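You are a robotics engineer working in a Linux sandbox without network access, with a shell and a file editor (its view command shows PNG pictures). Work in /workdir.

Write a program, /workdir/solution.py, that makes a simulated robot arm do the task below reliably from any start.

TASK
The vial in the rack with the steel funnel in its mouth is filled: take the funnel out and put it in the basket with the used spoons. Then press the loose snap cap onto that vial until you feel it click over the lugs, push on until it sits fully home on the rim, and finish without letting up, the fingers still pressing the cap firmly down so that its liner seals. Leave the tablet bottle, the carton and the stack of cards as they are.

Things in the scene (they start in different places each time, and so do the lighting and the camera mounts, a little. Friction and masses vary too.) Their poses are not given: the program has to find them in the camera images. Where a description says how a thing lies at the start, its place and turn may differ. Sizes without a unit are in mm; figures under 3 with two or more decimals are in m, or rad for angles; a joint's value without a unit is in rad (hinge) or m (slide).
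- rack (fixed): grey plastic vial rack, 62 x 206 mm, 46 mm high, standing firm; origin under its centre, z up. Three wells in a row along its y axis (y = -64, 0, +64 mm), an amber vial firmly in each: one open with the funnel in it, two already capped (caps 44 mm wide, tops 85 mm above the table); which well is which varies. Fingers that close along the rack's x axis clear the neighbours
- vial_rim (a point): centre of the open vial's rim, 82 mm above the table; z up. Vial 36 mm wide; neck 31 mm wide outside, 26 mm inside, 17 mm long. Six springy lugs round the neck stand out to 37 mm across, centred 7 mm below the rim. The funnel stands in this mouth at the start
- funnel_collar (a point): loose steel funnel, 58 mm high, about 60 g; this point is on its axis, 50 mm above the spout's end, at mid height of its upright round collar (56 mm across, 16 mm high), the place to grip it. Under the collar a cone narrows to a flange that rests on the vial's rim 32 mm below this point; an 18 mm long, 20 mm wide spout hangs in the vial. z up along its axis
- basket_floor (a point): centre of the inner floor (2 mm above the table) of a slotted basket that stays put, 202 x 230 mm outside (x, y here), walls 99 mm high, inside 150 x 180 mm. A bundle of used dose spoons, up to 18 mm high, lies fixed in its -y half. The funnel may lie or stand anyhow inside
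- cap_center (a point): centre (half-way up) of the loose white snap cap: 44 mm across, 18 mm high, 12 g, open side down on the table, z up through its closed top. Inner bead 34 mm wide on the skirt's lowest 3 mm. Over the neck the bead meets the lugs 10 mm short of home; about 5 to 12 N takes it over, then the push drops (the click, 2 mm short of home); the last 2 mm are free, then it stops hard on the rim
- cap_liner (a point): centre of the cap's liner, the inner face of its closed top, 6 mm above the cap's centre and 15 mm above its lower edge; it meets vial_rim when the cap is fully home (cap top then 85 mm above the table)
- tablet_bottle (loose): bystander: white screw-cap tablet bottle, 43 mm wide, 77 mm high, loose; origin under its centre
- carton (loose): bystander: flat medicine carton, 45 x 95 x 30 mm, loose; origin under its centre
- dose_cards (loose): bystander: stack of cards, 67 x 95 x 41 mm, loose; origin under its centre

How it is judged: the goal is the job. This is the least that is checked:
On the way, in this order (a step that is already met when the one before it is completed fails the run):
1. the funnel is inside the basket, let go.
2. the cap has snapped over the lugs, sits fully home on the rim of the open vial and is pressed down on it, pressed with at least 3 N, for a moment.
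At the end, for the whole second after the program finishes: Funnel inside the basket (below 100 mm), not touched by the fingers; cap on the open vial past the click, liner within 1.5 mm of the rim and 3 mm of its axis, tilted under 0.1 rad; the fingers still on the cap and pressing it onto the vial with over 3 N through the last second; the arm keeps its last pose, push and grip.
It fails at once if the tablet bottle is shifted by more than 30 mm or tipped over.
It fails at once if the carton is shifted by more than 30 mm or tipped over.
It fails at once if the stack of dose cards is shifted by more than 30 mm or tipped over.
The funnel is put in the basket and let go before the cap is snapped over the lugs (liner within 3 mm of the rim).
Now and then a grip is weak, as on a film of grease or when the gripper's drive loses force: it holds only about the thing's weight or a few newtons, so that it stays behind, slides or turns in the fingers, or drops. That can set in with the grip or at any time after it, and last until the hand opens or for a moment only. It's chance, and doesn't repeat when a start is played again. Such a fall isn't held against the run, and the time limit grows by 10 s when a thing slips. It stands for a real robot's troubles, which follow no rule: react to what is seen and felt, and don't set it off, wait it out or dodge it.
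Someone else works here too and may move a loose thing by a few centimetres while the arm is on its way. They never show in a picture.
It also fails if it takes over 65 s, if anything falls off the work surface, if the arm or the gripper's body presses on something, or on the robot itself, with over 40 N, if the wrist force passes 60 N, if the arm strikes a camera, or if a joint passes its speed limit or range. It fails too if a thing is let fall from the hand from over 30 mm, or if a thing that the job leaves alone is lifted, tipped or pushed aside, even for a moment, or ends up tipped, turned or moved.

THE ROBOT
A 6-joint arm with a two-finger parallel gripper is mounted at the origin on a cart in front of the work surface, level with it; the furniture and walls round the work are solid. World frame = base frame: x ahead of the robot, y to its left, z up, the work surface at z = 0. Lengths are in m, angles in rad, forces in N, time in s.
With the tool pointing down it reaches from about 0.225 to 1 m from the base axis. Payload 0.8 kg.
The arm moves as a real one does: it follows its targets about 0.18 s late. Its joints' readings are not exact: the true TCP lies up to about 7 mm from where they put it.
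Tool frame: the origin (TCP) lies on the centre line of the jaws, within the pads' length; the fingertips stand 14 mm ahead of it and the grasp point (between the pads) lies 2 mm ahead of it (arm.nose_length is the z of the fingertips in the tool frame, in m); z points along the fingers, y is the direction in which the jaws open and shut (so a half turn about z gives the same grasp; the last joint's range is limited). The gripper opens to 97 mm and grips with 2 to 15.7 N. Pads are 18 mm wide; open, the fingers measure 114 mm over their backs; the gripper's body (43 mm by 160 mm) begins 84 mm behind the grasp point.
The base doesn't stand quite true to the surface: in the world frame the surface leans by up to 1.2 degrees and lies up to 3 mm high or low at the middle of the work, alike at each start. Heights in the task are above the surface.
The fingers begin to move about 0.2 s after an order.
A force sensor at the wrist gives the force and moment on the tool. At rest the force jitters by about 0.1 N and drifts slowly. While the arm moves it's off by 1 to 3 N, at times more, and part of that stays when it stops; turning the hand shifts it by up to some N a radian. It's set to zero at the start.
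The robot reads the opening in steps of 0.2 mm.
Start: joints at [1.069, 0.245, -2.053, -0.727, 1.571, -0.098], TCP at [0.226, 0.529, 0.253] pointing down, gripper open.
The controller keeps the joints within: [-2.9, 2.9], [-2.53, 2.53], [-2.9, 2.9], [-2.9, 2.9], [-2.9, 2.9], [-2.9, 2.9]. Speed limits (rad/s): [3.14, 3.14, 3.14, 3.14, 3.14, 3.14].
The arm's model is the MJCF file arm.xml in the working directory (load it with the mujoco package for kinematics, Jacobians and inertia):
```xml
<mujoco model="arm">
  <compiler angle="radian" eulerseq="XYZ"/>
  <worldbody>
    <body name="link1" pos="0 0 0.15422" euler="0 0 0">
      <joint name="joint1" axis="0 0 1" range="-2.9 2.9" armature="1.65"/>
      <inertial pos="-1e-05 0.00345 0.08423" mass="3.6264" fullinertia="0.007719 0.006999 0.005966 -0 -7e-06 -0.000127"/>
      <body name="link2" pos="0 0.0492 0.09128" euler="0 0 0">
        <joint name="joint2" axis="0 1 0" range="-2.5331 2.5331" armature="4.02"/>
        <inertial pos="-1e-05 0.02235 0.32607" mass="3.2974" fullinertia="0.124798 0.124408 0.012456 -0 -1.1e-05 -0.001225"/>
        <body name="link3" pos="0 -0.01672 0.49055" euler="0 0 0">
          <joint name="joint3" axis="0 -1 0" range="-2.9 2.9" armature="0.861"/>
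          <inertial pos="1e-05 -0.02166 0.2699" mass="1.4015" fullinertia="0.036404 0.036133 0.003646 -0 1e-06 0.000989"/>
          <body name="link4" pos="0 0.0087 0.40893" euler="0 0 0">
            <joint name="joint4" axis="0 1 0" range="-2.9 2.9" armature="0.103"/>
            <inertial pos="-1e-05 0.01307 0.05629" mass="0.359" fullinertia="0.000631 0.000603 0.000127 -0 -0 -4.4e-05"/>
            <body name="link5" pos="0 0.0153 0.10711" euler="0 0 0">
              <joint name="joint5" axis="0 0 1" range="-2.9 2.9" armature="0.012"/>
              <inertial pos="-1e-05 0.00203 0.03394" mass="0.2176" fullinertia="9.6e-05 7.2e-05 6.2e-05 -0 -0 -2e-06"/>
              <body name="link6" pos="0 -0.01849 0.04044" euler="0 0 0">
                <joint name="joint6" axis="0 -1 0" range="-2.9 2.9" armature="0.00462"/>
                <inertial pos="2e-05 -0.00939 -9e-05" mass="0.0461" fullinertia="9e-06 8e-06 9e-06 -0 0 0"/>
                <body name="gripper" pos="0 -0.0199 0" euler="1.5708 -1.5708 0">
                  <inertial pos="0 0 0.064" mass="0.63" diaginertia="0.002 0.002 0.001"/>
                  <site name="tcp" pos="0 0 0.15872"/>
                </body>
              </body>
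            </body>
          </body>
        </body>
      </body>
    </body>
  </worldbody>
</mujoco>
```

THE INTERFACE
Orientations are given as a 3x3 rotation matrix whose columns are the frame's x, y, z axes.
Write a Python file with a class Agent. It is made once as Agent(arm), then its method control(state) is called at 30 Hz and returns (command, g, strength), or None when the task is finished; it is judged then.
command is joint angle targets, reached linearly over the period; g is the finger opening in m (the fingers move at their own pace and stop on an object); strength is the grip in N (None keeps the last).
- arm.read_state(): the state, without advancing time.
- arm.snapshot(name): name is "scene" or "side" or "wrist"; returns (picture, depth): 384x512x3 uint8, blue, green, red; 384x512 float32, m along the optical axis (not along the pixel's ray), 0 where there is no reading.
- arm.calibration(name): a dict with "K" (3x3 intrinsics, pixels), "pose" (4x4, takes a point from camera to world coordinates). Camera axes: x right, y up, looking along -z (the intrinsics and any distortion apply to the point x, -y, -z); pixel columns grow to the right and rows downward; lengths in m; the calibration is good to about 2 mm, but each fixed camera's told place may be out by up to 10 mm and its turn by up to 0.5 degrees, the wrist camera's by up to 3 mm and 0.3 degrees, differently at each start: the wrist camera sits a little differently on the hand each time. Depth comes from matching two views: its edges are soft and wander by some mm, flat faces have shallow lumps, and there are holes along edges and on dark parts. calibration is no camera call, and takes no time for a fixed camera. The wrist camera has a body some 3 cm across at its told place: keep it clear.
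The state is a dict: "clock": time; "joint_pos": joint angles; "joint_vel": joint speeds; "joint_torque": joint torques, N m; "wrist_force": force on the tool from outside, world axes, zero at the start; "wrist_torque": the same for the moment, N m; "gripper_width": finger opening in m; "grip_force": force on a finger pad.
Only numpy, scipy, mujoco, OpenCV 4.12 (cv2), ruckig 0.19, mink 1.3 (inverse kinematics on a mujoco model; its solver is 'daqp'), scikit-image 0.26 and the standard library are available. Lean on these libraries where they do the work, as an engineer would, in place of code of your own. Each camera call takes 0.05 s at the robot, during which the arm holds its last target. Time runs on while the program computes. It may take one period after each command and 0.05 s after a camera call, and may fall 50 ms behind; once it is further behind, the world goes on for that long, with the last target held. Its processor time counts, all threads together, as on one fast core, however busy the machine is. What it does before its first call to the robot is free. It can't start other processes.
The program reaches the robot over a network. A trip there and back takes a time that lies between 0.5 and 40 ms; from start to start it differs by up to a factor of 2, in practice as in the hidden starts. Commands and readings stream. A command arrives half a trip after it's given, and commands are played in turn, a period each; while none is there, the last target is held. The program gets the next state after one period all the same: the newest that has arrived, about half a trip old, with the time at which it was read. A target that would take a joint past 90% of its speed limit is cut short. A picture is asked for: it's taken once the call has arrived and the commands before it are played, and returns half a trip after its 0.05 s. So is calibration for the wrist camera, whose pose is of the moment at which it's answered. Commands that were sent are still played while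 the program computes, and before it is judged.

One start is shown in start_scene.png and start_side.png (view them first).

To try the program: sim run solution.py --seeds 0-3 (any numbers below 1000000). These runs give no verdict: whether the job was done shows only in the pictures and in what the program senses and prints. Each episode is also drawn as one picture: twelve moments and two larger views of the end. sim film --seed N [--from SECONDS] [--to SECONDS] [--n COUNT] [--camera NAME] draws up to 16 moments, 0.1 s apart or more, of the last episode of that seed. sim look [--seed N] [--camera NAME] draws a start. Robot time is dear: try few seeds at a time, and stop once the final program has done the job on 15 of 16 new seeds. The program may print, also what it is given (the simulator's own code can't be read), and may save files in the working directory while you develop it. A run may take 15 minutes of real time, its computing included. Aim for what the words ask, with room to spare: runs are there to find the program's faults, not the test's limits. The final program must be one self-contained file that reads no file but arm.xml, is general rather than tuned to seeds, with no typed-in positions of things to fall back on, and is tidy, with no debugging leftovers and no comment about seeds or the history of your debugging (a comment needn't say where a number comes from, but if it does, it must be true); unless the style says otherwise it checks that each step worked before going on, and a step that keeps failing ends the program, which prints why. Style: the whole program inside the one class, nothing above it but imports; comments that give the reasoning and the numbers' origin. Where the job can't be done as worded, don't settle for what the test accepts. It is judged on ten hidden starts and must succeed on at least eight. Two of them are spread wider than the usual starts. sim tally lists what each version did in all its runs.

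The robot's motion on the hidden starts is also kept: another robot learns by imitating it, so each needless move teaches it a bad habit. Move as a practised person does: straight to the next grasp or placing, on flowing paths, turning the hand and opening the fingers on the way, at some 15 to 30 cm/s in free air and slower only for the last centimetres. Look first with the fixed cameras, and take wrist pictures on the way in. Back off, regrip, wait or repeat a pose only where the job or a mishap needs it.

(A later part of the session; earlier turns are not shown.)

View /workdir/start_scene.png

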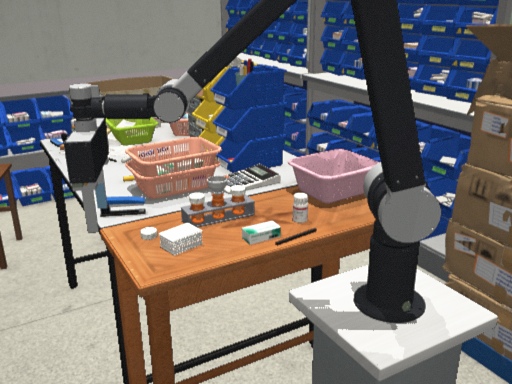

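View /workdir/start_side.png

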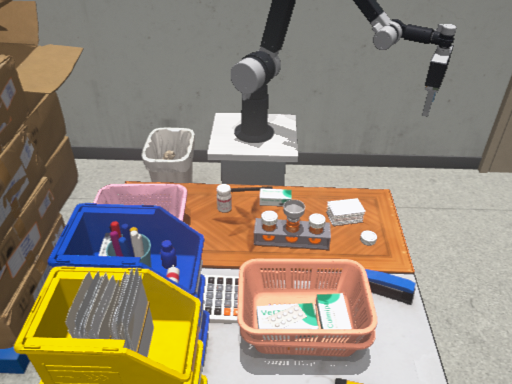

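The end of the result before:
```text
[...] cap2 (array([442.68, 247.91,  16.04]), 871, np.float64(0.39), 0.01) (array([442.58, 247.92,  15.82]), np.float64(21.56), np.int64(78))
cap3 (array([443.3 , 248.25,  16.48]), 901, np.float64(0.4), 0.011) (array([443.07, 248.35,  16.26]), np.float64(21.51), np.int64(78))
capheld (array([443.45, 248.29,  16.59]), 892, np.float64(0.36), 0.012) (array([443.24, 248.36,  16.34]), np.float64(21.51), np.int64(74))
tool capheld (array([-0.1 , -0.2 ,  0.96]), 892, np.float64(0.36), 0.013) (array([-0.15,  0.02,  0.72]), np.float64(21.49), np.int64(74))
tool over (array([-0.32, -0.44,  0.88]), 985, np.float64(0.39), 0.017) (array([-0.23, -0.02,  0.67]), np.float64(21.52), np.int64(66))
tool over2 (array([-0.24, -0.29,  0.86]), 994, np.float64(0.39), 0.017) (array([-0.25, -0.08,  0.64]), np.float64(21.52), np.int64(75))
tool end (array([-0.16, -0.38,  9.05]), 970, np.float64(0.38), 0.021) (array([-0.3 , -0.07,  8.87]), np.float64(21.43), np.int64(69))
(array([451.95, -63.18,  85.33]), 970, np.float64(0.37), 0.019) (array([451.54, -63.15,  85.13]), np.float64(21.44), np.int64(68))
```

```bash
cd /workdir; cat > solution.py <<'E'
from types import SimpleNamespace

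import cv2
import mink
import mujoco
import numpy as np
import ruckig
from scipy.interpolate import CubicHermiteSpline
from scipy.optimize import least_squares
from scipy.spatial import cKDTree


class Agent:
    """Puts the funnel in the basket, then snaps the cap onto the vial and keeps it pressed.

    The fixed cameras place things to about 1 cm. Wrist pictures, taken on the way, refine that
    by fitting each round thing's profile to the depth. The vial and the cap in the fingers are
    measured by the same camera with the hand at nearly the same pose, so the errors of the
    joints and of the camera's mount cancel. The press itself goes by force.

    The job is a generator that yields once per control period. The hand points straight down;
    its pose is (x, y, z, yaw), yaw being the heading of the tool's x axis, the camera's side.
    Units are m, rad, N and s.
    """

    PERIOD = 1 / 30
    TRIES = 4
    GRIP = 15.7  # the most there is: pad friction alone has to carry the press
    FREE_SPEED = 0.28
    NEAR_SPEED = 0.15
    UP = np.array([0.0, 0.0, 1.0])

    # Sizes and heights above the table, from the task.
    WELL_PITCH = 0.064
    RIM_HEIGHT = 0.082
    COLLAR_OVER_RIM = 0.032
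    COLLAR_WIDTH = 0.056
    CAP_WIDTH = 0.044
    CAP_HEIGHT = 0.018
    CAP_TOP_OVER_RIM = 0.003
    BASKET_INSIDE = np.array([0.075, 0.090])  # half sizes

    # Profiles as (radius, height) about the collar's centre, the cap's top and the vial's rim:
    # the task's sizes, adjusted by up to 1 mm to where the wrist camera's depth puts the walls.
    FUNNEL = np.array([(27.2, 8), (27.2, -7), (9.3, -31), (9.3, -50)]) / 1000
    CAP = np.array([(0, -0.3), (20, 0), (21.2, -1.2), (21.2, -18)]) / 1000
    VIAL = np.array([(13, -14), (13, 0), (15.5, 0), (17.3, -6), (17.3, -30)]) / 1000

    class Mishap(Exception):
        """A step went wrong in a way that another try may mend."""

    class Failure(Exception):
        """The job can't go on."""

    def __init__(self, arm):
        cv2.setNumThreads(1)
        self.model = mujoco.MjModel.from_xml_path("arm.xml")
        self.data = mujoco.MjData(self.model)
        self.ik = mink.Configuration(self.model)
        self.ik_task = mink.FrameTask("tcp", "site", position_cost=1.0, orientation_cost=0.3)
        self.ik_limits = [mink.ConfigurationLimit(self.model)]

        self.arm = arm
        self.state = arm.read_state()
        self.ik.update(self.state["joint_pos"])
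        hand = self.hand()
        wrist = arm.calibration("wrist")
        self.wrist_K, self.mount = wrist["K"], np.linalg.inv(hand) @ wrist["pose"]
        self.mount_trued = False

        self.goal = np.r_[hand[:3, 3], np.arctan2(hand[1, 0], hand[0, 0])]
        self.legs = []
        self.time = 0.0  # counts commands only, so a camera call makes no jump in the path
        self.opening = self.state["gripper_width"]
        self.held_width = None
        self.script = self.job()

    def control(self, state):
        self.state = state
        try:
            next(self.script)
        except StopIteration:
            return None
        except self.Failure as reason:
            print(f"Stopped: {reason}.")
            return None
        self.time += self.PERIOD
        self.legs = [leg for leg in self.legs if self.time < leg.start + leg.profile.duration]
        return self.joints_for(self.target()), self.opening, self.GRIP

    # ------------------------------------------------------------------ the job

    def job(self):
        self.survey()
        yield from self.stow_funnel()
        yield from self.close_vial()

    def report(self, mishap):
        print(f"{self.state['clock']:.1f} s: {mishap}.")

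    def stow_funnel(self):
        funnel = SimpleNamespace(centre=self.rim + self.COLLAR_OVER_RIM * self.UP, axis=self.UP)
        for _ in range(self.TRIES):
            try:
                funnel = yield from self.pick_funnel(funnel)
                yield from self.place_funnel(funnel)
                return
            except self.Mishap as mishap:
                self.report(mishap)
            funnel = yield from self.find_funnel()
            if self.in_basket(funnel.centre):
                return
        raise self.Failure("the funnel could not be brought to the basket")

    def pick_funnel(self, funnel):
        """Grips the funnel across its collar and returns where it was."""
        in_vial = self.in_vial(funnel.centre)
        self.opening = 0.088 if in_vial else 0.080
        yaw = self.rack_yaw if in_vial else self.goal[3]
        # The fingertips arrive 4 cm above a funnel in the vial, hence above all else too.
        self.move(xy=funnel.centre[:2], z=self.ground(funnel.centre) + 0.175, yaw=yaw)
        yield from self.until(lambda: self.to_go() < 0.015)

        view = self.look()
        funnel = self.fit(view, view.plain, self.FUNNEL, funnel.centre, funnel.axis, reach=0.02)
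        if funnel is None:
            raise self.Mishap("the funnel is not where it was seen")
        if in_vial:
            if not self.rim_seen:
                self.rim = funnel.centre - self.COLLAR_OVER_RIM * self.UP
        else:
            yaw = self.clear_yaw(view, funnel.centre, self.funnel_gap(view.xyz, funnel), funnel.axis)
            self.move(xy=funnel.centre[:2], yaw=yaw)
            yield from self.until(lambda: self.to_go() < 0.02)
        # The pads cover the whole collar, but their tips stay 3 mm off the table.
        z = max(funnel.centre[2] + 0.001, self.ground(funnel.centre) + self.arm.nose_length + 0.003)
        self.move(xy=funnel.centre[:2], z=z, speed=self.NEAR_SPEED)
        yield from self.grip(self.COLLAR_WIDTH, "funnel")
        return funnel

    def place_funnel(self, funnel):
        """Stands the funnel on the basket's floor, lets go and starts up out of the basket."""
        hand = self.hand()
        in_hand = self.carried(funnel, np.linalg.inv(hand))
        # Its lowest point travels 2 cm above the basket's wall, and moves sideways only once
        # it is out of the neck and 1 cm above the neighbours' caps.
        base = self.ground(funnel.centre) + hand[2, 3] - self.lowest(funnel)
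        self.move(z=base + 0.120, speed=self.NEAR_SPEED)
        yield from self.until(lambda: self.target()[2] > base + 0.095)
        self.move(xy=self.basket_spot())

        # 2 cm on, the funnel no longer hides the vial's mouth and the hand is still slow.
        yield from self.until(lambda: np.linalg.norm(self.hand()[:2, 3] - hand[:2, 3]) > 0.02
                              or not self.legs)
        self.measure_rim(self.look())
        yield from self.until(lambda: self.to_go() < 0.025)

        # The funnel may have slid in the fingers, so see how low it hangs over the floor.
        view = self.look()
        self.basket = self.fit_basket([view], self.basket)
        funnel = self.carried(in_hand, view.hand)
        funnel = self.fit(view, view.plain, self.FUNNEL, funnel.centre, funnel.axis, reach=0.015)
        if funnel is None:
            raise self.Mishap("the funnel is not in the fingers")
        spot = self.basket_spot()
        floor = self.ground(spot) + 0.002
        self.move(xy=spot, z=floor + 0.002 + view.hand[2, 3] - self.lowest(funnel), speed=0.2)
        yield from self.arrive(0.003)
        self.held_width, self.opening = None, 0.080
        yield from self.until(lambda: self.state["gripper_width"] > self.COLLAR_WIDTH + 0.008, 1.5)

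        self.move(z=self.ground(spot) + 0.135)  # fingertips 2 cm above the basket's wall
        yield from self.until(lambda: self.target()[2] > self.ground(spot) + 0.095)
        view = self.look()
        # Steel shows above the spoons (18 mm) and under the fingers.
        steel = view.plain & (view.height > 0.025) & (view.height < 0.065)
        if np.sum(self.in_basket(view.xyz[steel])) < 300:
            raise self.Mishap("the funnel does not show in the basket")

    def find_funnel(self):
        """Looks for a lost funnel: first where it last was, then over the rack and the basket."""
        self.let_go(0.088)
        self.move(z=max(self.goal[2], self.ground(self.goal) + 0.175))
        yield from self.arrive(0.005)
        for place in (None, self.rim[:2], self.basket[:2]):
            if place is not None:
                self.move(xy=place, z=self.ground(place) + 0.26)
                yield from self.arrive(0.005)
            funnel = self.spot_funnel(self.look())
            if funnel is not None:
                return funnel
        raise self.Failure("the funnel is nowhere to be seen")

    def close_vial(self):
        cap = self.cap
        for _ in range(self.TRIES):
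            try:
                cap = yield from self.pick_cap(cap)
                yield from self.bring_cap(cap)
                yield from self.seat_cap()
                return
            except self.Mishap as mishap:
                self.report(mishap)
            cap = yield from self.find_cap()
        raise self.Failure("the cap could not be put on the vial")

    def pick_cap(self, top):
        """Grips the cap whose top was seen near `top`, and returns where it really was."""
        self.opening = 0.076
        ground = self.ground(top)
        start = self.target()[:2]
        self.move(xy=top[:2])
        # Over open ground the hand comes down on a slant, to fingertips 2 cm above the cards.
        slant = 0.13 if self.open_ground(top, start, 0.13) else 0.035
        yield from self.until(lambda: self.to_go() < slant)
        self.move(z=max(ground + 0.075, top[2] + 0.057))
        yield from self.until(lambda: self.to_go() < 0.012)

        # Someone may have moved the cap or a neighbour, so the last picture is taken as late as
        # the hand can still stop above the cap, and has to agree with the one before.
        top, yaw = self.measure_cap(self.look(), top)
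        for _ in range(self.TRIES):
            self.move(xy=top[:2], yaw=yaw)
            yield from self.until(lambda: self.to_go() < 0.012)
            self.move(z=top[2] + 0.001, speed=self.NEAR_SPEED)  # fingertips 5 mm off the table
            yield from self.until(lambda: self.target()[2] < top[2] + 0.04)
            top, yaw = self.measure_cap(self.look(), top)
            if np.linalg.norm(top[:2] - self.goal[:2]) < 0.007 and yaw == self.goal[3]:
                self.move(xy=top[:2], z=top[2] + 0.001)
                yield from self.grip(self.CAP_WIDTH, "cap")
                return top
            self.report("something has been moved by the cap")
            self.halt()
            self.move(z=top[2] + 0.05)
        raise self.Failure("the cap does not stay put")

    def bring_cap(self, top):
        # The cap's lower edge travels 2 cm above the rim; it leaves on a slant over open ground.
        self.move(z=self.rim[2] + 0.020 + self.CAP_HEIGHT)
        free = 0.045 if self.open_ground(top, self.rim[:2], 0.06) else 0.090
        yield from self.until(lambda: self.target()[2] > self.ground(top) + free)
        self.move(xy=self.rim[:2], yaw=self.rack_yaw)
        yield from self.until(lambda: self.to_go() < 0.012)

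    def seat_cap(self):
        """Lines the held cap up over the neck, presses it home and leaves it pressed."""
        # Should the bead land on the rim, try round the measured axis in steps of its play.
        nudges = iter(0.0015 * np.array([(1, 0), (-1, 0), (0, 1), (0, -1)]))
        nudge = np.zeros(2)
        offset = self.cap_in_hand(self.look(), self.rack_yaw)
        for _ in range(2 * self.TRIES):
            home = self.rim + self.CAP_TOP_OVER_RIM * self.UP - offset
            if self.goal[2] > home[2] + 0.017:
                # The skirt meets the rim 15 mm short of home; be settled sideways by then.
                self.move(xy=home[:2] + nudge, z=home[2] + 0.017, speed=self.NEAR_SPEED)
                yield from self.until(lambda: self.to_go() < 1e-4 and self.hand()[2, 3] < home[2] + 0.021
                                      and np.linalg.norm(self.hand()[:2, 3] - self.goal[:2]) < 0.001, 2.0)
                self.rest_force = self.state["wrist_force"]
            firm = yield from self.press(home[2])

            view = self.look()
            offset = self.cap_in_hand(view)
            short = view.hand[2, 3] + offset[2] - self.rim[2] - self.CAP_TOP_OVER_RIM
            # Past the click nothing but the rim can take a firm push; the lugs take it 7 to
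            # 10 mm short of home.
            if firm and short < 0.0035:
                return
            if short > 0.012 or firm:
                self.report("the cap does not go over the neck")
                nudge = next(nudges, None)
                if nudge is None:
                    break
                self.move(z=self.rim[2] + self.CAP_TOP_OVER_RIM - offset[2] + 0.020)
                yield from self.arrive(0.002, guard=False)
                offset = self.cap_in_hand(self.look())
            else:
                self.report("the cap slides in the fingers")
                self.let_go(self.CAP_WIDTH + 0.012)
                yield from self.until(lambda: self.state["gripper_width"] > self.CAP_WIDTH + 0.003, 1.5)
                self.move(z=view.hand[2, 3] + offset[2] + 0.001)
                yield from self.grip(self.CAP_WIDTH, "cap")
                offset = self.cap_in_hand(self.look())
        raise self.Failure("the cap will not snap home")

    def press(self, home):
        """Pushes down through the click; `home` is the hand's height with the cap on the rim.

        Returns True once the push is firm and steady, and keeps it so; False if the cap catches
        on the rim or the hand goes on past home. The arm gives about 1 mm per 9 N (measured)
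        and trails its target by 0.2 s, so the feed of 12 mm/s ends where the target reaches
        home and the rest is left to a force loop that is slow enough for that lag.
        """
        clicked = self.hand()[2, 3] < home + 0.004
        peak, steady = 0.0, 0
        deadline = self.time + 8.0
        while self.time < deadline:
            force = self.state["wrist_force"] - self.rest_force
            z = self.hand()[2, 3]
            if z > home + 0.0125 and force[2] > 4.0:
                break
            peak = max(peak, force[2])
            if not clicked and peak > 3.5 and force[2] < 0.3 * peak:
                # The push dies away about 7 mm short of home (measured), which also tells where
                # home is if the cap has slid a little up the pads.
                clicked, home = True, min(home, z - 0.006)
            if z < home - 0.003:
                break
            # The lugs need up to 12 N; after them 11 N is firm and well within the pads' hold.
            wanted = 11.0 if clicked else 18.0
            steady = steady + 1 if abs(force[2] - wanted) < 2.0 else 0
            if steady * self.PERIOD > 0.35:
                return True
            target = self.target()[2]
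            feeding = target > home - 0.0005 and z - target < 0.0028 and force[2] < wanted
            self.goal[2] -= self.PERIOD * (0.012 if feeding else 0.0003 * (wanted - force[2]))
            # Yielding sideways to all beyond the sensor's error lets the neck centre the cap.
            self.goal[:2] += self.PERIOD * 0.00025 * (force[:2] - np.clip(force[:2], -1.0, 1.0))
            yield from self.tick()
        self.halt(at_hand=True)
        return False

    def find_cap(self):
        """Looks for a lost cap: first under the hand, then with the fixed cameras."""
        self.let_go(0.076)
        self.move(z=max(self.goal[2], self.ground(self.goal) + 0.12))
        yield from self.arrive(0.005)
        view = self.look()
        # It may have landed on the neck, or else on the table.
        for top in (self.rim + 0.012 * self.UP, self.spot_cap([view])):
            cap = self.fit(view, view.plain, self.CAP, top, self.UP, reach=0.01)
            if cap is not None:
                return cap.centre
        return self.spot_cap(self.fixed_views())

    # ------------------------------------------------------------------ motion

    def hand(self, joints=None):
        """The tool's 4x4 pose according to the joints' readings."""
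        self.data.qpos[:] = self.state["joint_pos"] if joints is None else joints
        mujoco.mj_kinematics(self.model, self.data)
        pose = np.eye(4)
        pose[:3, :3], pose[:3, 3] = self.data.site_xmat[0].reshape(3, 3), self.data.site_xpos[0]
        return pose

    @staticmethod
    def pointing_down(yaw):
        c, s = np.cos(yaw), np.sin(yaw)
        return np.array([[c, s, 0], [s, -c, 0], [0, 0, -1]])

    def joints_for(self, pose):
        rotation = mink.SO3.from_matrix(self.pointing_down(pose[3]))
        self.ik_task.set_target(mink.SE3.from_rotation_and_translation(rotation, pose[:3]))
        for _ in range(2):  # enough from the last period's solution, at most 1 cm away
            step = mink.solve_ik(self.ik, [self.ik_task], 1.0, "daqp", 1e-9, limits=self.ik_limits)
            self.ik.integrate_inplace(step, 1.0)
        return self.ik.q.copy()

    def move(self, xy=None, z=None, yaw=None, speed=FREE_SPEED):
        """Starts a straight, jerk-limited leg from the last goal to a new one.

        Legs that overlap in time add up, which rounds the corners and lets a correction from a
        picture blend in without a stop.
        """
        goal = self.goal.copy()
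        for index, value in ((slice(2), xy), (2, z), (3, yaw)):
            if value is not None:
                goal[index] = value
        step = goal - self.goal
        size = max(self.length(step), 1e-5)
        limits = ruckig.InputParameter(1)
        limits.target_position = [1.0]
        limits.max_velocity = [speed / size]
        limits.max_acceleration = [0.8 / size]
        limits.max_jerk = [4.0 / size]
        profile = ruckig.Trajectory(1)
        ruckig.Ruckig(1).calculate(limits, profile)
        self.legs.append(SimpleNamespace(step=step, profile=profile, start=self.time))
        self.goal = goal

    @staticmethod
    def length(step):
        """A turn counts as 0.2 m per rad, so the hand turns at up to 1.4 rad/s."""
        return max(np.linalg.norm(step[:3]), 0.2 * abs(step[3]))

    def target(self):
        """The pose to command now: the goal less what is left of each leg."""
        return self.goal - sum(leg.step * (1 - leg.profile.at_time(self.time - leg.start)[0][0])
                               for leg in self.legs)

    def to_go(self):
        """How far the target still has to go sideways or to turn."""
        return self.length((self.goal - self.target()) * [1, 1, 0, 1])

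    def halt(self, at_hand=False):
        """Drops all legs; `at_hand` also takes back what the target is ahead of the hand."""
        self.goal, self.legs = self.target(), []
        if at_hand:
            self.goal[2] = self.hand()[2, 3]

    def let_go(self, opening):
        self.halt()
        self.held_width, self.opening = None, opening

    def tick(self):
        """Lets one period pass. The fingers close in when what they held is gone."""
        yield
        if self.held_width is not None and self.state["gripper_width"] < self.held_width - 0.006:
            raise self.Mishap("the fingers have lost their hold")

    def until(self, done, patience=6.0):
        deadline = self.time + patience
        while not done() and self.time < deadline:
            yield from self.tick()

    def arrive(self, within, guard=True):
        """Waits for the hand to near its goal, or stops it if it is pushed up on the way.

        7 N is twice what the force sensor errs by in motion.
        """
        rest = self.state["wrist_force"][2]

        def bumped():
            return guard and self.state["wrist_force"][2] - rest > 7.0

        yield from self.until(lambda: bumped() or np.linalg.norm(self.hand()[:3, 3] - self.goal[:3]) < within)
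        if bumped():
            self.halt(at_hand=True)
            return False
        return True

    def grip(self, width, name):
        # The pads touch 0.4 s after the order, by when the hand has done its last centimetre.
        if not (yield from self.arrive(0.010)):
            raise self.Mishap(f"the fingers met something on the way to the {name}")
        self.opening = 0.0
        yield from self.until(lambda: self.state["gripper_width"] < width + 0.006
                              and self.state["grip_force"] > 1.0, 1.5)
        for _ in range(3):  # a thing that is still being pushed to the middle settles
            yield
        if abs(self.state["gripper_width"] - width) > 0.005:
            raise self.Mishap(f"the fingers did not close on the {name}")
        self.held_width = self.state["gripper_width"]

    # ------------------------------------------------------------------ pictures

    @staticmethod
    def view(picture, depth, K, pose):
        """World points and colour classes per pixel (limits read off the cameras' pictures)."""
        row, column = np.ogrid[:depth.shape[0], :depth.shape[1]]
        local = np.dstack([np.float32((column - K[0, 2]) / K[0, 0]) * depth,
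                           np.float32((K[1, 2] - row) / K[1, 1]) * depth, -depth])
        xyz = cv2.transform(local, pose[:3])
        xyz[depth == 0] = np.nan
        hue, saturation, value = cv2.split(cv2.cvtColor(picture, cv2.COLOR_BGR2HSV))
        return SimpleNamespace(
            K=K, pose=pose, depth=depth, xyz=xyz, saturation=saturation, value=value,
            wood=(hue >= 9) & (hue <= 18) & (saturation > 115),
            amber=(hue <= 20) & (saturation > 120),
            pink=((hue >= 152) | (hue <= 4)) & (saturation > 42) & (saturation < 100),
            blue=(hue > 90) & (hue < 115) & (saturation > 70),
            plain=saturation < 42)

    @staticmethod
    def level(view, top):
        """Fits the table's plane to points on it, and gives the view heights above that."""
        terms = np.c_[top[:, :2], np.ones(len(top))]
        keep = np.abs(top[:, 2] - np.median(top[:, 2])) < 0.012
        for _ in range(3):
            view.plane = np.linalg.lstsq(terms[keep], top[keep, 2], rcond=None)[0]
            error = np.abs(terms @ view.plane - top[:, 2])
            keep = error < 3 * np.median(error[keep])

    @staticmethod
    def heights(view):
        return view.xyz @ np.float32([-view.plane[0], -view.plane[1], 1]) - np.float32(view.plane[2])

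    def ground(self, point):
        return self.plane[:2] @ point[:2] + self.plane[2]

    def fixed_views(self):
        """Each gets its own table plane, which takes out most of the error in its told pose."""
        views = [self.view(*self.arm.snapshot(name), **self.arm.calibration(name)) for name in ("scene", "side")]
        for view in views:
            wood = np.uint8(view.wood & (np.abs(view.xyz[..., 2]) < 0.03))
            _, labels, stats, _ = cv2.connectedComponentsWithStats(
                cv2.morphologyEx(wood, cv2.MORPH_OPEN, np.ones((3, 3))))
            if len(stats) < 2:
                raise self.Failure("the table is not in view")
            view.top = view.xyz[labels == 1 + np.argmax(stats[1:, cv2.CC_STAT_AREA])]
            self.level(view, view.top[::4])
            view.height = self.heights(view)
        return views

    def look(self):
        """A wrist view, without the fingers and the false points that soft depth edges make."""
        before = self.arm.read_state()
        picture, depth = self.arm.snapshot("wrist")
        after = self.state = self.arm.read_state()
        # The picture is of the start of the call's 0.05 s, between these two readings.
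        joints = CubicHermiteSpline(*([before[key], after[key]] for key in ("clock", "joint_pos", "joint_vel")))
        hand = self.hand(joints(after["clock"] - 0.05))

        kernel = np.ones((3, 3))
        jump = cv2.dilate(depth, kernel) - cv2.erode(np.where(depth > 0, depth, np.float32(9)), kernel)
        depth = np.where(jump < 0.04 * depth, depth, np.float32(0))
        tool = self.view(picture, depth, self.wrist_K, self.mount)
        if not self.mount_trued:
            self.true_mount(tool, after["gripper_width"])
        x, y, z = cv2.split(tool.xyz)
        fingers = (z < 0.02) & (np.abs(x) < 0.016) & (np.abs(y) > after["gripper_width"] / 2 - 0.001) | (z < -0.045)
        depth[cv2.dilate(np.uint8(fingers), np.ones((7, 7))) > 0] = 0

        view = self.view(picture, depth, self.wrist_K, hand @ self.mount)
        view.hand, view.plane = hand, self.plane
        top = view.xyz[view.wood & (np.abs(self.heights(view)) < 0.015)]
        if len(top) > 10000:
            self.level(view, top[::len(top) // 1500])
            self.plane = view.plane
        view.height = self.heights(view)
        return view

    def true_mount(self, tool, width):
        """Takes the sideways error out of the camera's told place, using the open fingers.

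        The blue pads' faces lie evenly about y = 0, and the 18 mm wide fingers' sides at x = 9 mm.
        """
        x, y, z = cv2.split(tool.xyz)
        finger = (z > -0.03) & (z < 0) & (np.abs(x) < 0.016)
        faces = [y[finger & tool.blue & (np.abs(x) < 0.005) & (side * y > 0)] for side in (-1, 1)]
        sides = x[finger & (np.abs(np.abs(y) - width / 2 - 0.004) < 0.002)]
        if min(map(len, [*faces, sides])) > 30:
            error = np.median(sides) - 0.009, np.mean([np.median(face) for face in faces])
            self.mount[:2, 3] -= np.clip(error, -0.004, 0.004)
            self.mount_trued = True

    @staticmethod
    def points(views, select):
        """(x, y, height) of the pixels that `select` picks in each view."""
        masks = [select(view) for view in views]
        return np.vstack([np.c_[view.xyz[mask][:, :2], view.height[mask]] for view, mask in zip(views, masks)])

    def over_table(self, view, margin=0.0):
        xy = view.xyz[..., :2]
        return np.all((xy > self.table[0] - margin) & (xy < self.table[1] + margin), axis=-1)

    # ------------------------------------------------------------------ finding things

    def survey(self):
        views = self.fixed_views()
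        self.plane = np.mean([view.plane for view in views], axis=0)
        self.table = np.percentile(np.vstack([view.top[:, :2] for view in views]), [0.05, 99.95], axis=0)
        for view in views:
            view.plain &= self.over_table(view)
            view.pink &= self.over_table(view, 0.1)

        # The funnel is the only colourless thing on the table that is over 95 mm high.
        high = self.points(views, lambda v: v.plain & (v.height > 0.095) & (v.height < 0.135))[:, :2]
        if len(high) < 20:
            raise self.Failure("no funnel is in view")
        funnel = high[max(cKDTree(high).query_ball_point(high, 0.03), key=len)].mean(axis=0)
        self.rim, self.rim_seen = np.r_[funnel, self.ground(funnel) + self.RIM_HEIGHT], False

        # The rack: the heading and the funnel's well that cover the most grey at the rack's
        # height and have white at the caps' height over both other wells.
        grey = self.points(views, lambda v: v.plain & (v.value < 150) & (v.height > 0.02) & (v.height < 0.06))
        white = self.points(views, lambda v: v.plain & (v.value > 150) & (v.height > 0.06) & (v.height < 0.095))

        def match(guess):
            yaw, well = guess
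            body, caps = (self.in_frame(p, np.r_[funnel, yaw]) + [well * self.WELL_PITCH, 0] for p in (grey, white))
            capped = min(np.sum(np.hypot(caps[:, 0] - other * self.WELL_PITCH, caps[:, 1]) < 0.024)
                         for other in (-1, 0, 1) if other != well)
            return np.sum(np.all(np.abs(body) < [0.105, 0.036], axis=1)) * (1 + capped)

        headings = self.goal[3] + np.arange(-np.pi / 2, np.pi / 2, 0.04)
        self.rack_yaw, well = max(((yaw, well) for yaw in headings for well in (-1, 0, 1)), key=match)
        row = np.array([np.cos(self.rack_yaw), np.sin(self.rack_yaw)])
        self.rack_offset = -well * self.WELL_PITCH * row

        self.basket = self.fit_basket(views)
        self.cap = self.spot_cap(views)
        # The rack, the bottle and the basket: whatever is higher than the cards.
        self.tall = cKDTree(self.points(
            views, lambda v: (v.plain | v.pink) & (v.height > 0.055) & (v.height < 0.135))[:, :2])

    @staticmethod
    def in_frame(points, frame):
        """The points' x and y in a level frame given as (x, y, yaw)."""
        c, s = np.cos(frame[2]), np.sin(frame[2])
        return (points[..., :2] - frame[:2]) @ np.array([[c, -s], [s, c]])

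    def fit_basket(self, views, guess=None):
        """(x, y, yaw) of the pink basket, whose walls flare by about 0.2 mm per mm of height."""
        wall = self.points(views, lambda v: v.pink & (v.height > 0.035) & (v.height < 0.105))
        if len(wall) < 200:
            raise self.Failure("the basket is not in view")
        wall = wall[::len(wall) // 800 + 1]
        if guess is None:
            guess = np.r_[np.percentile(wall[:, :2], [5, 95], axis=0).mean(axis=0), 0.0]

        def gap(frame):
            return np.max(np.abs(self.in_frame(wall, frame)) - self.BASKET_INSIDE - 0.2 * wall[:, 2:], axis=1)

        return least_squares(gap, guess, loss="soft_l1", f_scale=0.004, max_nfev=15).x

    def basket_spot(self):
        """On the free floor of the +y half: 25 mm from the spoons' half to the spout."""
        return self.basket[:2] + 0.035 * np.array([-np.sin(self.basket[2]), np.cos(self.basket[2])])

    def in_basket(self, points):
        return np.all(np.abs(self.in_frame(points, self.basket)) < self.BASKET_INSIDE, axis=-1)

    def in_vial(self, collar):
        return np.linalg.norm(collar - self.rim - self.COLLAR_OVER_RIM * self.UP) < 0.015

    def open_ground(self, start, towards, length):
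        """Whether the open fingers (5 cm to each side) clear all tall things on that stretch."""
        way = towards[:2] - start[:2]
        path = start[:2] + np.linspace(0, length, 8)[:, None] * way / max(np.linalg.norm(way), length)
        return self.tall.query(path, k=[5])[0].min() > 0.07  # the fifth nearest: strays don't count

    def spot_cap(self, views):
        """The top of the best match to a low white disc with bare table round it."""
        cell = 0.003
        grid = np.dstack(np.meshgrid(*(np.arange(*span, cell) for span in self.table.T), indexing="ij"))
        radius = cell * np.hypot(*np.mgrid[-15:16, -15:16])
        disc, ring = np.float32(radius < 0.019), np.float32((radius > 0.033) & (radius < 0.043))
        score = 0
        for view in views:
            middle = np.dstack([grid, grid @ view.plane[:2] + view.plane[2] + 0.6 * self.CAP_HEIGHT])
            local = (middle - view.pose[:3, 3]) @ view.pose[:3, :3]
            pixels = np.float32(local[..., :2] / local[..., 2:] * [-view.K[0, 0], view.K[1, 1]] + view.K[:2, 2])

            def share(mask, kernel):
                from_above = cv2.remap(np.float32(mask), pixels, None, cv2.INTER_LINEAR)
                return cv2.filter2D(from_above, -1, kernel / kernel.sum())

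            low_white = ((view.saturation < 70) & (view.value > 70) & self.over_table(view)
                         & (view.height > 0.002) & (view.height < 0.024))
            score = score + np.maximum(share(low_white, disc) - 0.7 * share(~view.wood, ring), 0)
        xy = grid[np.unravel_index(np.argmax(score), score.shape)]
        return np.r_[xy, self.ground(xy) + self.CAP_HEIGHT]

    def spot_funnel(self, view):
        """The funnel, however it lies, or None: the best fit to any grey patch but the rack."""
        funnel = self.fit(view, view.plain, self.FUNNEL, self.rim + self.COLLAR_OVER_RIM * self.UP, self.UP, 0.01)
        if funnel is not None:
            return funnel
        along, across = np.abs(self.in_frame(view.xyz, np.r_[self.rim[:2] + self.rack_offset, self.rack_yaw])).T
        rack = ((along < 0.108) & (across < 0.036)).T & (view.height < 0.09)
        grey = view.plain & (view.value < 200) & (view.height > 0.006) & self.over_table(view, 0.05) & ~rack
        count, labels = cv2.connectedComponents(cv2.morphologyEx(np.uint8(grey), cv2.MORPH_CLOSE, np.ones((5, 5))))
        areas = np.bincount(labels[grey], (view.depth[grey] / view.K[0, 0]) ** 2, count)
        lying = [(np.cos(a), np.sin(a), 0.25) for a in np.arange(0, 2 * np.pi, np.pi / 4)]
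        fits = []
        for label in np.flatnonzero(areas > 0.0008):  # a third of the collar's disc
            patch = grey & (labels == label)
            middle = np.median(view.xyz[patch], axis=0)
            for axis in np.array([self.UP, -self.UP, *lying]):
                centre = middle + 0.008 * axis - [0, 0, 0.015 * (1 - abs(axis[2]))]
                fits.append(self.fit(view, patch, self.FUNNEL, centre, axis / np.linalg.norm(axis), 0.025))
        return max(filter(None, fits), key=lambda fit: fit.area, default=None)

    # ------------------------------------------------------------------ measuring things

    @staticmethod
    def gap(points, profile, centre, axis):
        """Each point's distance from a profile turned about an axis."""
        relative = points - centre
        height = relative @ axis
        radius = np.sqrt(np.maximum(np.sum(relative ** 2, axis=1) - height ** 2, 0))
        start, edge = profile[:-1, :, None], np.diff(profile, axis=0)[:, :, None]
        apart = np.stack([radius, height]) - start
        along = np.clip(np.sum(apart * edge, axis=1, keepdims=True) / np.sum(edge ** 2, axis=1, keepdims=True), 0, 1)
        return np.sqrt(np.sum((apart - along * edge) ** 2, axis=1).min(axis=0))

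    def fit(self, view, mask, profile, centre, axis, reach, tilts=True):
        """Fits a round thing to the masked points, from a guess that is good to `reach`.

        Returns its centre and axis, or None if too little of it shows or if many of the points
        on and near it don't lie on its surface.
        """
        size = np.linalg.norm(profile, axis=1).max()
        points = view.xyz[mask & (view.depth > 0)]
        points = points[np.sum((points - np.float32(centre)) ** 2, axis=1) < (size + reach) ** 2]
        stride = len(points) // 1500 + 1
        points = points[::stride].astype(float)
        across = np.linalg.svd([axis])[2][1:]

        def pose(p):
            tilted = axis + (p[3:] @ across / 0.03 if len(p) > 3 else 0)  # as a shift at 3 cm
            return centre + p[:3], tilted / np.linalg.norm(tilted)

        p = np.zeros(5 if tilts else 3)
        for band in (reach, 0.005, 0.0025):
            near = points[self.gap(points, profile, *pose(p)) < band]
            if len(near) < 60:
                return None
            near = near[::len(near) // (600 if band < 0.005 else 250) + 1]
            p = least_squares(lambda p: self.gap(near, profile, *pose(p)), p, method="dogbox", loss="cauchy",
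                              f_scale=band / 3, x_scale=0.005, ftol=1e-3, max_nfev=12).x
        centre, axis = pose(p)
        gap = self.gap(points, profile, centre, axis)
        pixel = np.linalg.norm(centre - view.pose[:3, 3]) / view.K[0, 0]
        area = np.sum(gap < 0.002) * stride * pixel ** 2
        share = np.sum(gap < 0.002) / max(np.sum(gap < 0.008), 1)
        if area < 0.4 * np.pi * profile[:, 0].max() ** 2 or share < 0.75:
            return None
        return SimpleNamespace(centre=centre, axis=axis, area=area, share=share)

    @staticmethod
    def carried(thing, pose):
        return SimpleNamespace(centre=pose[:3, :3] @ thing.centre + pose[:3, 3], axis=pose[:3, :3] @ thing.axis)

    def lowest(self, funnel):
        radius, height = self.FUNNEL.T
        return funnel.centre[2] + np.min(height * funnel.axis[2] - radius * np.hypot(*funnel.axis[:2]))

    def measure_rim(self, view):
        """Until this succeeds, the funnel that stood in the mouth tells where the rim is."""
        vial = self.fit(view, view.amber, self.VIAL, self.rim, self.UP, reach=0.006, tilts=False)
        if vial is not None and not self.rim_seen and np.linalg.norm(vial.centre - self.rim) < 0.006:
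            self.rim, self.rim_seen = vial.centre, True

    def measure_cap(self, view, top):
        """The loose cap's top, and a yaw at which the fingers fit round it."""
        cap = (self.fit(view, view.plain, self.CAP, top, self.UP, reach=0.015)
               or self.fit(view, view.plain, self.CAP, self.spot_cap([view]), self.UP, reach=0.015))
        if cap is None:
            raise self.Mishap("no cap with its top up shows where it was seen")
        return cap.centre, self.clear_yaw(view, cap, self.CAP)

    def cap_in_hand(self, view, yaw=None):
        """From the TCP to the held cap's top, in world axes, with the hand at `yaw` or as it is."""
        cap = self.fit(view, view.plain, self.CAP, view.hand[:3, 3], self.UP, reach=0.015)
        if cap is None:
            raise self.Mishap("the cap is not in the fingers")
        offset = cap.centre - view.hand[:3, 3]
        return offset if yaw is None else self.pointing_down(yaw) @ view.hand[:3, :3].T @ offset

    def clear_yaw(self, view, thing, profile):
        """The least turn of the hand that leaves 8 mm round the open fingers and the body."""
        others = view.xyz[::2, ::2][view.height[::2, ::2] > 0.005]
        others = others[np.linalg.norm(others[:, :2] - thing.centre[:2], axis=1) < 0.11]
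        others = others[(self.gap(others, profile, thing.centre, thing.axis) > 0.008)
                        & (others[:, 2] > thing.centre[2] - 0.02)]
        if abs(thing.axis[2]) > 0.85:
            yaws = self.goal[3] + np.arange(-6, 7) * np.pi / 12
        else:  # a lying funnel can only be gripped about square to its axis
            heading = np.arctan2(thing.axis[1], thing.axis[0]) - self.rack_yaw
            yaws = self.rack_yaw + (heading + np.pi / 2) % np.pi - np.pi / 2 + np.arange(-2, 3) * 0.15
        # Half sizes: the fingers' backs are 8.5 mm outside the opening; the body starts 82 mm up.
        half = np.where(others[:, 2:] > thing.centre[2] + 0.075, [0.022, 0.080], [0.009, self.opening / 2 + 0.0085])

        def room(yaw):
            apart = np.max(np.abs(self.in_frame(others, np.r_[thing.centre[:2], yaw])) - half, axis=1)
            return min(np.sort(apart)[5], 0.008) if len(apart) > 5 else 0.008  # past 5 strays

        yaw = max(yaws, key=lambda yaw: room(yaw) - 0.001 * abs(yaw - yaws[len(yaws) // 2]))
        if room(yaw) < 0.001:
            raise self.Failure("there is no room for the fingers round the thing to be picked up")
        return yaw
E
sed -i 's/yaw = self.clear_yaw(view, funnel.centre, self.funnel_gap(view.xyz, funnel), funnel.axis)/yaw = self.clear_yaw(view, funnel, self.FUNNEL)/' solution.py
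cat > wrap.txt <<'E'

import pickle, time, os
Base = Agent
class Rec:
    def __init__(s, arm): s.a=arm; s.shots=[]; s.nose_length=arm.nose_length
    def read_state(s): return s.a.read_state()
    def calibration(s,n): return s.a.calibration(n)
    def snapshot(s,n):
        b=s.a.read_state(); r=s.a.snapshot(n); s.shots.append((n,r[0],r[1].copy(),b,s.a.read_state(),s.a.calibration(n) if n!='wrist' else None)); return r
class Agent(Base):
    def __init__(s, arm):
        np.set_printoptions(precision=1,suppress=True,linewidth=200)
        s.log=[]; s.fits=[]; super().__init__(Rec(arm)); s.mount0=s.mount.copy()
    def fit(s, view, mask, profile, centre, axis, reach, tilts=True):
        t=time.process_time(); r=super().fit(view, mask, profile, centre, axis, reach, tilts)
        n='funnel' if profile is s.FUNNEL else 'cap' if profile is s.CAP else 'vial'
        if reach<0.025 or r: s.fits.append(f"{s.state['clock']:.2f} {n} "+(f"{r.centre*1e3} d{(r.centre-centre)*1e3} ax{r.axis[:2]*100} A{r.area*1e4:.1f} s{r.share:.2f}" if r else f'None {centre*1e3}')+f" hand{view.hand[:3,3]*1e3} {(time.process_time()-t)*1e3:.0f}ms")
        return r
    def control(s, st):
        try: r=super().control(st)
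        except Exception:
            import traceback; print(traceback.format_exc()); r=None
        if r is not None: r=s.inject(r)
        s.log.append(np.r_[st['clock'],s.target(),s.hand(st['joint_pos'])[:3,3],st['wrist_force'],st['gripper_width'],st['grip_force'],s.opening])
        if r is None:
            L=np.array(s.log); name=f"r{int(s.cap[0]*1000)}_{int(s.cap[1]*1000)}"
            pickle.dump(dict(shots=s.arm.shots,log=L,fits=s.fits,mount=s.mount,K=s.wrist_K,attrs={k:v for k,v in s.__dict__.items() if k in('plane','table','rim','rim_seen','rack_yaw','rack_offset','basket','cap','goal','opening')}),open(f'data/{name}.pkl','wb'))
            print(name,'mount',(s.mount-s.mount0)[:2,3]*1e3,'F',st['wrist_force'],'rim',s.rim*1e3,s.rim_seen)
            weak=(L[:,12]>.5)&(L[:,12]<13)&(L[:,13]==0)
            if weak.sum()>2: print('weak',L[weak,0][[0,-1]],weak.sum(),np.median(L[weak,12]).round(1))
            if VERBOSE: print('\n'.join(s.fits))
        return r
    def inject(s,r): return r
E
cat > mk.sh <<'E'
cat solution.py wrap.txt > dev.py; echo "VERBOSE=${1:-1}" >> dev.py
E
sh mk.sh; sim run dev.py --seeds 0-2
```

```text
seed 0: ran (19.1 s, 0.09 s of it while the program computed)
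  peaks (forces smoothed over 0.04 s; joint_speed as a share of its limit): {'wrist_N': 19.8, 'joint_speed': 0.23}
  printed:
    r446_248 mount [ 0.7 -0.3] F [ 2.6 -0.6 11.5] rim [449.6 -62.2  80.7] True
    2.87 funnel [450.5 -61.7 113.6] d[ 3.9 -0.3  0.7] ax[1.1 1.9] A22.9 s1.00 hand[423.8 -10.3 181.1] 12ms
    5.31 vial [449.6 -62.2  80.7] d[-0.9 -0.4 -0.9] ax[0. 0.] A4.3 s0.93 hand[465.3 -87.8 171.2] 4ms
    5.72 funnel [ 510.6 -160.7  171.3] d[0.6 0.5 0.6] ax[1.1 1.5] A22.8 s1.00 hand[ 510.5 -161.4  172.2] 8ms
    9.87 cap [442.1 248.2  15.2] d[-4.3 -0.7 -1.7] ax[1.2 1.5] A14.2 s0.99 hand[453.5 201.2 137.3] 8ms
    10.38 cap [442.9 248.3  15.7] d[0.8 0.1 0.5] ax[1.4 0.9] A14.0 s0.99 hand[448.2 249.8 103.2] 8ms
    13.22 cap [447.2 -10.5 115.1] d[ 0.1  0.3 -0.9] ax[1.9 0.5] A14.0 s1.00 hand[447.1 -10.8 116. ] 8ms
    17.79 cap [450.7 -62.5  85.3] d[ 0.1  0.3 -0.8] ax[0.3 0.3] A14.2 s1.00 hand[450.6 -62.7  86. ] 4ms
seed 1: ran (16.66 s, 0.09 s of it while the program computed)
  peaks (forces smoothed over 0.04 s; joint_speed as a share of its limit): {'wrist_N': 12.03, 'joint_speed': 0.45}
  printed:
    11.0 s: something has been moved by the cap.
    12.4 s: something has been moved by the cap.
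    13.9 s: something has been moved by the cap.
    15.3 s: something has been moved by the cap.
    Stopped: the cap does not stay put.
    r470_273 mount [0. 0.] F [-1.4  1.9 -0.7] rim [587.5 130.6  77.1] True
    2.52 funnel [588.2 131.2 110.2] d[-3.6 -5.7 -1.9] ax[-0.3  1.5] A24.7 s0.99 hand[553.1 175.  181.1] 12ms
    4.92 vial [587.5 130.6  77.1] d[-0.6 -0.6 -1. ] ax[0. 0.] A3.8 s0.93 hand[587.9 106.7 167.6] 8ms
    6.09 funnel [ 546.8 -189.8  169.9] d[-2.2 -0.4  0.6] ax[-1.9  2. ] A23.0 s1.00 hand[ 549.4 -189.3  170.9] 8ms
    10.33 cap [455.  268.3  13.2] d[-15.5  -5.4  -3.4] ax[0.3 0.5] A13.8 s0.99 hand[473.5 228.1 136.7] 12ms
    10.97 cap [455.7 268.7  14.3] d[0.7 0.5 1.1] ax[1.  1.7] A13.7 s1.00 hand[461.5 270.5  82.3] 8ms
    12.38 cap [456.1 271.4  14.6] d[0.4 2.7 0.3] ax[0.7 1.1] A13.3 s1.00 hand[455.1 268.4  61.2] 4ms
    13.94 cap [459.  272.5  14.6] d[ 2.9  1.1 -0.1] ax[1.2 1.6] A13.6 s1.00 hand[452.9 269.9  60. ] 8ms
    15.35 cap [460.9 269.9  14.6] d[ 1.9 -2.5  0. ] ax[1.  1.7] A13.5 s1.00 hand[457.7 272.1  61. ] 8ms
seed 2: ran (22.97 s, 0.1 s of it while the program computed)
  peaks (forces smoothed over 0.04 s; joint_speed as a share of its limit): {'wrist_N': 16.78, 'joint_speed': 0.2}; upsets: ['cap was moved 19 mm at 8.9 s']
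  printed:
    13.7 s: the cap does not go over the neck.
    15.6 s: the cap does not go over the neck.
    17.5 s: the cap does not go over the neck.
    r541_303 mount [1.4 0.4] F [-3.7  0.1  9.8] rim [505.6  43.8  78.5] True
    2.58 funnel [505.6  45.2 111.5] d[  8.1 -13.4   5.3] ax[2.1 2.6] A18.0 s0.99 hand[467.3 103.3 176.1] 12ms
    4.97 vial [505.6  43.8  78.5] d[-0.1 -1.5 -1. ] ax[0. 0.] A4.1 s0.95 hand[510.3  19.7 166.6] 8ms
    5.38 funnel [531.9 -60.6 170.5] d[0.8 0.5 0.5] ax[0.4 2.7] A22.4 s1.00 hand[531.5 -61.  171.6] 8ms
    9.34 cap [548.1 287.1  13. ] d[  6.8 -16.4   2.7] ax[-0.7  1.8] A14.0 s0.99 hand[541.9 256.3 137.7] 8ms
    9.86 cap [549.1 285.   11.6] d[ 1.  -2.1 -1.4] ax[0.4 1.2] A14.4 s1.00 hand[547.6 298.2  95.2] 7ms
    12.67 cap [513.4  89.5 116.2] d[0.1 0.3 1. ] ax[1.1 1. ] A14.1 s1.00 hand[513.3  89.2 115.3] 8ms
    13.72 cap [506.6  43.8  97.4] d[0.3 0.2 1. ] ax[-0.  -0.3] A14.2 s1.00 hand[506.3  43.6  96.5] 8ms
    14.60 cap [504.7  43.9 100.1] d[0.3 0.3 0.9] ax[0.8 1.1] A14.0 s1.00 hand[504.5  43.6  99.2] 8ms
    15.61 cap [507.5  43.8  97.6] d[0.3 0.3 1. ] ax[0.4 0.2] A14.1 s1.00 hand[507.2  43.5  96.6] 8ms
    16.36 cap [508.   43.6 100.4] d[0.3 0.3 0.9] ax[0.2 1.7] A14.0 s1.00 hand[507.7  43.3  99.4] 8ms
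    17.51 cap [504.6  43.6  97.2] d[0.  0.3 1. ] ax[-0.7 -0.3] A14.1 s1.00 hand[504.6  43.4  96.2] 4ms
    18.32 cap [502.9  43.4 100.4] d[ 0.2 -0.1  1.3] ax[-0.  -1.6] A14.1 s1.00 hand[502.7  43.5  99.2] 4ms
    21.67 cap [506.5  45.5  82.8] d[0.5 0.1 1.4] ax[0.1 0.6] A14.2 s1.00 hand[506.   45.4  81.5] 8ms
seed 0 drawn, picture: /workdir/pics/film_12_0.png
seed 1 drawn, picture: /workdir/pics/film_12_1.png
seed 2 drawn, picture: /workdir/pics/film_12_2.png
3 run
```

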